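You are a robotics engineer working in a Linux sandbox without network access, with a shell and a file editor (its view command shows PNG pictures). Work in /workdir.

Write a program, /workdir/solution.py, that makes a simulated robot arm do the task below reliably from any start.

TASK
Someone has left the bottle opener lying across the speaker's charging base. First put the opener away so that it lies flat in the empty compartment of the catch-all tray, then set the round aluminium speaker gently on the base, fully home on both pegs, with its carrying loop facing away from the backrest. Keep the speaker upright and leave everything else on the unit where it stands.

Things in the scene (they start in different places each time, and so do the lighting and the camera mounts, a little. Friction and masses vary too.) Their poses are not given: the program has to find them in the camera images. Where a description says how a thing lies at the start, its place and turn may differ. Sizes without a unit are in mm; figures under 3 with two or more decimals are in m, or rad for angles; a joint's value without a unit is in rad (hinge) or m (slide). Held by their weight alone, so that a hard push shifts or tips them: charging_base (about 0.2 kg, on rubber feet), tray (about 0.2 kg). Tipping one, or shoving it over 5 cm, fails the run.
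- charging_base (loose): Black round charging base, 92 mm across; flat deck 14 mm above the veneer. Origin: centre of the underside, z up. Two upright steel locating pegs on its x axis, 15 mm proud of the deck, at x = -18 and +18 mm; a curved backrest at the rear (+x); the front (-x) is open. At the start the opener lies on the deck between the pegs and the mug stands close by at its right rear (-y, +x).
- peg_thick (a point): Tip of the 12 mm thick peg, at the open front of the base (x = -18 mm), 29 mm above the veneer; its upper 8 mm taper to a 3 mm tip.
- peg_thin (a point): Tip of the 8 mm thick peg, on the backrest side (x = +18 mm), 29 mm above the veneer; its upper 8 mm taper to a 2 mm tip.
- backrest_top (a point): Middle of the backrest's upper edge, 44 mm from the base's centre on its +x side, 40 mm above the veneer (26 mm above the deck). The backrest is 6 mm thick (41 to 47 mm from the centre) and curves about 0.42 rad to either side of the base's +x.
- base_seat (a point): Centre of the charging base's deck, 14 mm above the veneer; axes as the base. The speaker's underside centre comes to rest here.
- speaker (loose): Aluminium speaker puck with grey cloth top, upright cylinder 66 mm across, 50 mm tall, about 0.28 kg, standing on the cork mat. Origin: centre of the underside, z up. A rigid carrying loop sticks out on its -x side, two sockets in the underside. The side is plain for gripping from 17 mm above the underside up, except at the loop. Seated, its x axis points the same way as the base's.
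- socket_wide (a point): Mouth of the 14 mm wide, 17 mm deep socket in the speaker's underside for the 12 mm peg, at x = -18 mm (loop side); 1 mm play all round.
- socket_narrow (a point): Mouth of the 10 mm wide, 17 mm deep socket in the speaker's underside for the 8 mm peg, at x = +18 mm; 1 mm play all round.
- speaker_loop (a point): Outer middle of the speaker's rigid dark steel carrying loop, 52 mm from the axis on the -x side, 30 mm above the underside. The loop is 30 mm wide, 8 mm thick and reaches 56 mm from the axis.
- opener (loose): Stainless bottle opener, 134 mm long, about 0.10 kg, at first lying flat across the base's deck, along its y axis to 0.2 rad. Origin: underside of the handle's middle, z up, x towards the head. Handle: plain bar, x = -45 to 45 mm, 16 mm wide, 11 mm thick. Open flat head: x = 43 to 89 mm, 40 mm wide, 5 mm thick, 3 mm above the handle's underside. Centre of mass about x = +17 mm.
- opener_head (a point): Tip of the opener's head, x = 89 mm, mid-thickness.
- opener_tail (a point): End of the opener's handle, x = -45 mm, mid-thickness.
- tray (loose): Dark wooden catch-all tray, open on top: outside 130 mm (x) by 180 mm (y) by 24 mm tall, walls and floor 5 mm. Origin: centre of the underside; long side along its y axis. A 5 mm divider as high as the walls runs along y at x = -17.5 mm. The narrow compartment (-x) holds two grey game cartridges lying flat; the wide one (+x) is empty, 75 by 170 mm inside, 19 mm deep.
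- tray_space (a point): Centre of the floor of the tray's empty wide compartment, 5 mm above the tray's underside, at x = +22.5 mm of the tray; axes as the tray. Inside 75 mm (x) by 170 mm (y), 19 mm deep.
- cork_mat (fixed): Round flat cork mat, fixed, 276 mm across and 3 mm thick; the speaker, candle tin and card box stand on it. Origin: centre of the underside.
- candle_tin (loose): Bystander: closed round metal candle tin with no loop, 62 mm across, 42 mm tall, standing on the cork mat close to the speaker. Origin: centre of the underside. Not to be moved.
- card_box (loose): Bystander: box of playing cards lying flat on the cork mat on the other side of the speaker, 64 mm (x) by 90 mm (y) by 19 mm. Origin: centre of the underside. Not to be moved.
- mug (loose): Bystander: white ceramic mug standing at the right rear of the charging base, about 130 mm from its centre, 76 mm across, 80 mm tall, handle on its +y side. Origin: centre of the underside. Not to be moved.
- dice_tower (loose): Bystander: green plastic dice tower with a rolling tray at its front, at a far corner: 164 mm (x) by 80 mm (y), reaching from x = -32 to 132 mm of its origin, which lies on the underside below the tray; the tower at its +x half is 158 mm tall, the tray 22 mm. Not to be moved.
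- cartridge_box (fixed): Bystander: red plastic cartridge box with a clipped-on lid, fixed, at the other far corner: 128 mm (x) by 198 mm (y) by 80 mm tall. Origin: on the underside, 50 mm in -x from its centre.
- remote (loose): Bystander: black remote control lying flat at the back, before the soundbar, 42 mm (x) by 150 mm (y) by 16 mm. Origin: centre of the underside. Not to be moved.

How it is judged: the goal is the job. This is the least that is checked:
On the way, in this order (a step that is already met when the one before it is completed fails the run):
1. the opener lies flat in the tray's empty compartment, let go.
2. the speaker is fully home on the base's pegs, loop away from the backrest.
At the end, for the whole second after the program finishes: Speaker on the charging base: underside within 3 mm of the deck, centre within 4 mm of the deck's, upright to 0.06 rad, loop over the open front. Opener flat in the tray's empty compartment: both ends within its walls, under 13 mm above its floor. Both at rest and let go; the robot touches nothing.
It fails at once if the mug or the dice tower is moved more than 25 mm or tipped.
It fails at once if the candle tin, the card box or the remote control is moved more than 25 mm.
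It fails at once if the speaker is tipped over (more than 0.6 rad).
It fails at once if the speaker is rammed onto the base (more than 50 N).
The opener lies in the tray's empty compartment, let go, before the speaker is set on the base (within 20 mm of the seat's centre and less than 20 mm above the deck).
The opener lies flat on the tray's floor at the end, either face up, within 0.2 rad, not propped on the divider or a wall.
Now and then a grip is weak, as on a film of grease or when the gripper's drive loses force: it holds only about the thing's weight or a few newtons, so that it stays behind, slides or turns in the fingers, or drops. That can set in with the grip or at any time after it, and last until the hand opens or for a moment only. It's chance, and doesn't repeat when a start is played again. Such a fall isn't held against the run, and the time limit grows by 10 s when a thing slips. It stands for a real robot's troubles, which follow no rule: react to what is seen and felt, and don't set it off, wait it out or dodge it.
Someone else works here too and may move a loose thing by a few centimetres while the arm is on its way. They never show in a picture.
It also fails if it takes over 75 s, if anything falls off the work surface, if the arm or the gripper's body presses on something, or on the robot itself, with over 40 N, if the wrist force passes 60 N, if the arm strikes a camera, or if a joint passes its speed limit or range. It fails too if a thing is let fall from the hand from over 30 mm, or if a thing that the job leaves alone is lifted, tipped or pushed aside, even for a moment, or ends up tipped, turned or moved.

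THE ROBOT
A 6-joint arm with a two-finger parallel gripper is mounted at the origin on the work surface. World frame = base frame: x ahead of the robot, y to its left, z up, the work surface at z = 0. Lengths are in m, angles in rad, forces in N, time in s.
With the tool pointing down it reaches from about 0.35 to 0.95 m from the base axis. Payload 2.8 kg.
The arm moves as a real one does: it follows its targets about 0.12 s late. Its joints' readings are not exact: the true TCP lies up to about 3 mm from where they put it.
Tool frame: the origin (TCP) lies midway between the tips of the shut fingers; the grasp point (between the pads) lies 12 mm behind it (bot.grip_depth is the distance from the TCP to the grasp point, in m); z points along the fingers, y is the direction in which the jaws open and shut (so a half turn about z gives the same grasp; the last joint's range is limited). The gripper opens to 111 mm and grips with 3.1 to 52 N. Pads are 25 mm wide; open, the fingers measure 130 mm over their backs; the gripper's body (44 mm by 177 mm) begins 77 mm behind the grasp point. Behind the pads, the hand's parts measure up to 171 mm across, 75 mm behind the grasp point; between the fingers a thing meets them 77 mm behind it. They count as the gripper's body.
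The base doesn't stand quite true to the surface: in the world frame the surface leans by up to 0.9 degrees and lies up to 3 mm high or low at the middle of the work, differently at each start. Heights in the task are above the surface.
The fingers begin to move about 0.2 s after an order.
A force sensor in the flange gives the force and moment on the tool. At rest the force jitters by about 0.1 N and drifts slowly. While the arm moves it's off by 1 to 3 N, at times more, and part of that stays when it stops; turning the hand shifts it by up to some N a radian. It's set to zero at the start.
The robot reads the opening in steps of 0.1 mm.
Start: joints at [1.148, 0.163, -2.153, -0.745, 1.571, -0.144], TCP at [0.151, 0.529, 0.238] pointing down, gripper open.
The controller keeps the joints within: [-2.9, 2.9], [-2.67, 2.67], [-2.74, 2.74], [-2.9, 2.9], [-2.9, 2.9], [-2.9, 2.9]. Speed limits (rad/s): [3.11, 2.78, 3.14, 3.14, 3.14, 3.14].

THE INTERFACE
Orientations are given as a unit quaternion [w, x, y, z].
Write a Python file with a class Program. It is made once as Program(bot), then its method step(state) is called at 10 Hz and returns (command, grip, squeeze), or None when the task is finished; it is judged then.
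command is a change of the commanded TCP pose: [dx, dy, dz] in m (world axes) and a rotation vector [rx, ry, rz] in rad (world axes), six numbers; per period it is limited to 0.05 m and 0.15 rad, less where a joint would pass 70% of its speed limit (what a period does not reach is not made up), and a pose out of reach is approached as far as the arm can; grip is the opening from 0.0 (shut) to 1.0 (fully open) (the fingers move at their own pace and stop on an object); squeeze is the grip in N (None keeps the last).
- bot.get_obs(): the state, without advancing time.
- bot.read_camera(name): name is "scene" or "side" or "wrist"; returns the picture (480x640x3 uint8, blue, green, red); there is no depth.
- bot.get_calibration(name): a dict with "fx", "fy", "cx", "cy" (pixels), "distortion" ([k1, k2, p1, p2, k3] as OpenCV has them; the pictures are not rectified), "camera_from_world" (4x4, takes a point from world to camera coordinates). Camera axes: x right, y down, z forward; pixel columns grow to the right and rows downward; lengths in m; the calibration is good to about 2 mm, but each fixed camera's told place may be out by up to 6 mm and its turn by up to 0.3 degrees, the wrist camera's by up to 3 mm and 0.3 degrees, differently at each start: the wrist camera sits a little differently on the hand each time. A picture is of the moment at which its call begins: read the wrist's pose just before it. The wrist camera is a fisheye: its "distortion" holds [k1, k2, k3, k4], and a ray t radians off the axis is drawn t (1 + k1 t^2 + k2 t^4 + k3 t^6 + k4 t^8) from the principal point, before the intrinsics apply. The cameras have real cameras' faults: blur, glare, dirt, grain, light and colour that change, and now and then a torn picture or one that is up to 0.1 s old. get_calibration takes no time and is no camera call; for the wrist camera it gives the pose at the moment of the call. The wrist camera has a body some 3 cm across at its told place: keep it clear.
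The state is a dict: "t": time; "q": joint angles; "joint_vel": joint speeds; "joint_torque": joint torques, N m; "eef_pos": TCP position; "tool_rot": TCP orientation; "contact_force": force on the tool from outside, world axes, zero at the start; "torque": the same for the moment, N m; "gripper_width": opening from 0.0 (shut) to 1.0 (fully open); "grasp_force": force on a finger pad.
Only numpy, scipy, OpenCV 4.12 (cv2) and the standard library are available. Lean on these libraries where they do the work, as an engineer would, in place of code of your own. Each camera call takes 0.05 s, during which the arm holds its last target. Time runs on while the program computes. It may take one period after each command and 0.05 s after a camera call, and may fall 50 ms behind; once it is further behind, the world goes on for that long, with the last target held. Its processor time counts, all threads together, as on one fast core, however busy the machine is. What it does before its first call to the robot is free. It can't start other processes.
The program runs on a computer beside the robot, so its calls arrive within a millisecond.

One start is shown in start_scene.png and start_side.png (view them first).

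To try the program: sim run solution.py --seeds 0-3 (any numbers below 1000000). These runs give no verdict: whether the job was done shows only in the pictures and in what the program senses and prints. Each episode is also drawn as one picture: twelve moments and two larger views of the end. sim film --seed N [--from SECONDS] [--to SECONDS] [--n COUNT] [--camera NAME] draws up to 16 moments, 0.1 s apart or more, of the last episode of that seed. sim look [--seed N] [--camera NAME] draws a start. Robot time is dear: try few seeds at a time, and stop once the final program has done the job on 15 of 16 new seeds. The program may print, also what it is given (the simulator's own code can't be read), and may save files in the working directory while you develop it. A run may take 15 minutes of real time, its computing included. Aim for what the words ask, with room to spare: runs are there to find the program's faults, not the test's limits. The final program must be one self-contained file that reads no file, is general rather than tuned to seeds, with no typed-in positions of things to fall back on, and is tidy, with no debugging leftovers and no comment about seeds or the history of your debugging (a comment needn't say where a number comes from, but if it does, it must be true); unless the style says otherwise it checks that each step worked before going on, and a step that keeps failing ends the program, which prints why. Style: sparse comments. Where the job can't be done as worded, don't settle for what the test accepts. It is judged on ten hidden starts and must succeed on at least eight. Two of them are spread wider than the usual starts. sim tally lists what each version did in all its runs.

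View /workdir/start_scene.png

View /workdir/start_side.png

```bash
cd /workdir; ls -la; sim --help; sim run --help; sim look --help; sim film --help; nproc; python3 -V
```

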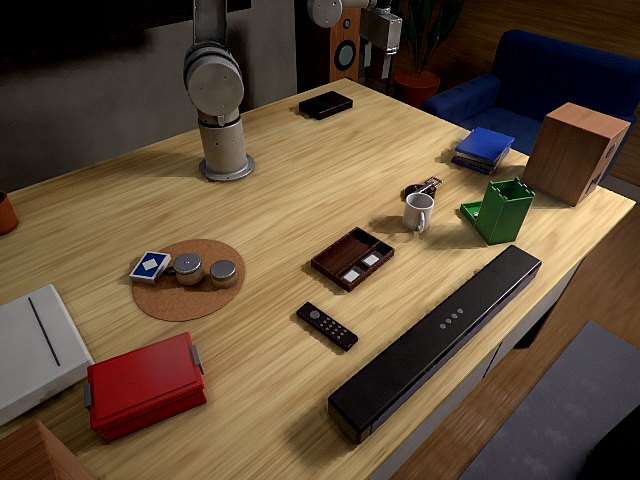

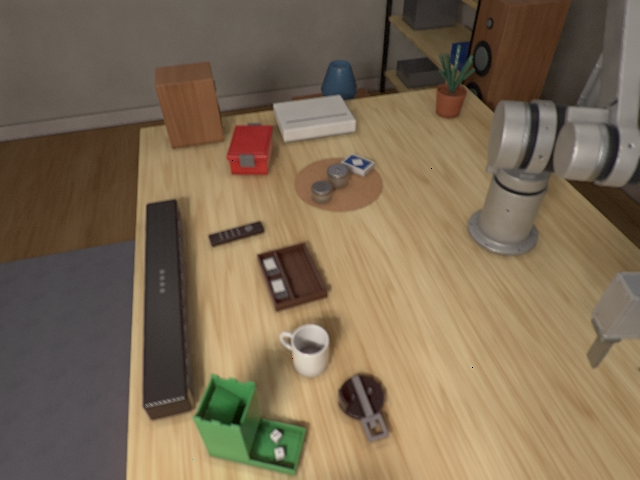

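```text
total 876
drwxr-xr-x  3 agent agent   4096 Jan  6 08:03 .
drwxr-xr-x 23 root  root    4096 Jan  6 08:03 ..
drwxr-xr-x  2 agent agent   4096 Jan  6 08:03 pics
-rw-r--r--  1 agent agent 499817 Jan  1  1970 start_scene.png
-rw-r--r--  1 agent agent 378398 Jan  1  1970 start_side.png
usage: sim [-h] {run,look,film,tally} ...

positional arguments:
  {run,look,film,tally}

options:
  -h, --help            show this help message and exit
usage: sim run [-h] [--seeds SEEDS] [--film] program

positional arguments:
  program

options:
  -h, --help     show this help message and exit
  --seeds SEEDS
  --film
usage: sim look [-h] [--seed SEED] [--camera CAMERA]

options:
  -h, --help       show this help message and exit
  --seed SEED
  --camera CAMERA
usage: sim film [-h] [--seed SEED] [--from START] [--to STOP] [--n N]
                [--camera CAMERA]

options:
  -h, --help       show this help message and exit
  --seed SEED
  --from START
  --to STOP
  --n N
  --camera CAMERA
4
Python 3.13.15
```

```bash
cd /workdir; ls pics; for s in 1 2 3 4; do sim look --seed $s; done; sim look --seed 1 --camera wrist; ls pics; python3 -c "import cv2,scipy,numpy;print(cv2.__version__,scipy.__version__,numpy.__version__)"; pip list 2>/dev/null; sim tally
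```

```text
picture: /workdir/pics/look_1.png
picture: /workdir/pics/look_2.png
picture: /workdir/pics/look_3.png
picture: /workdir/pics/look_4.png
picture: /workdir/pics/look_5.png
look_1.png
look_2.png
look_3.png
look_4.png
look_5.png
4.12.0 1.16.1 2.3.5
no runs yet
```

View /workdir/pics/look_1.png

View /workdir/pics/look_2.png

View /workdir/pics/look_3.png

View /workdir/pics/look_5.png

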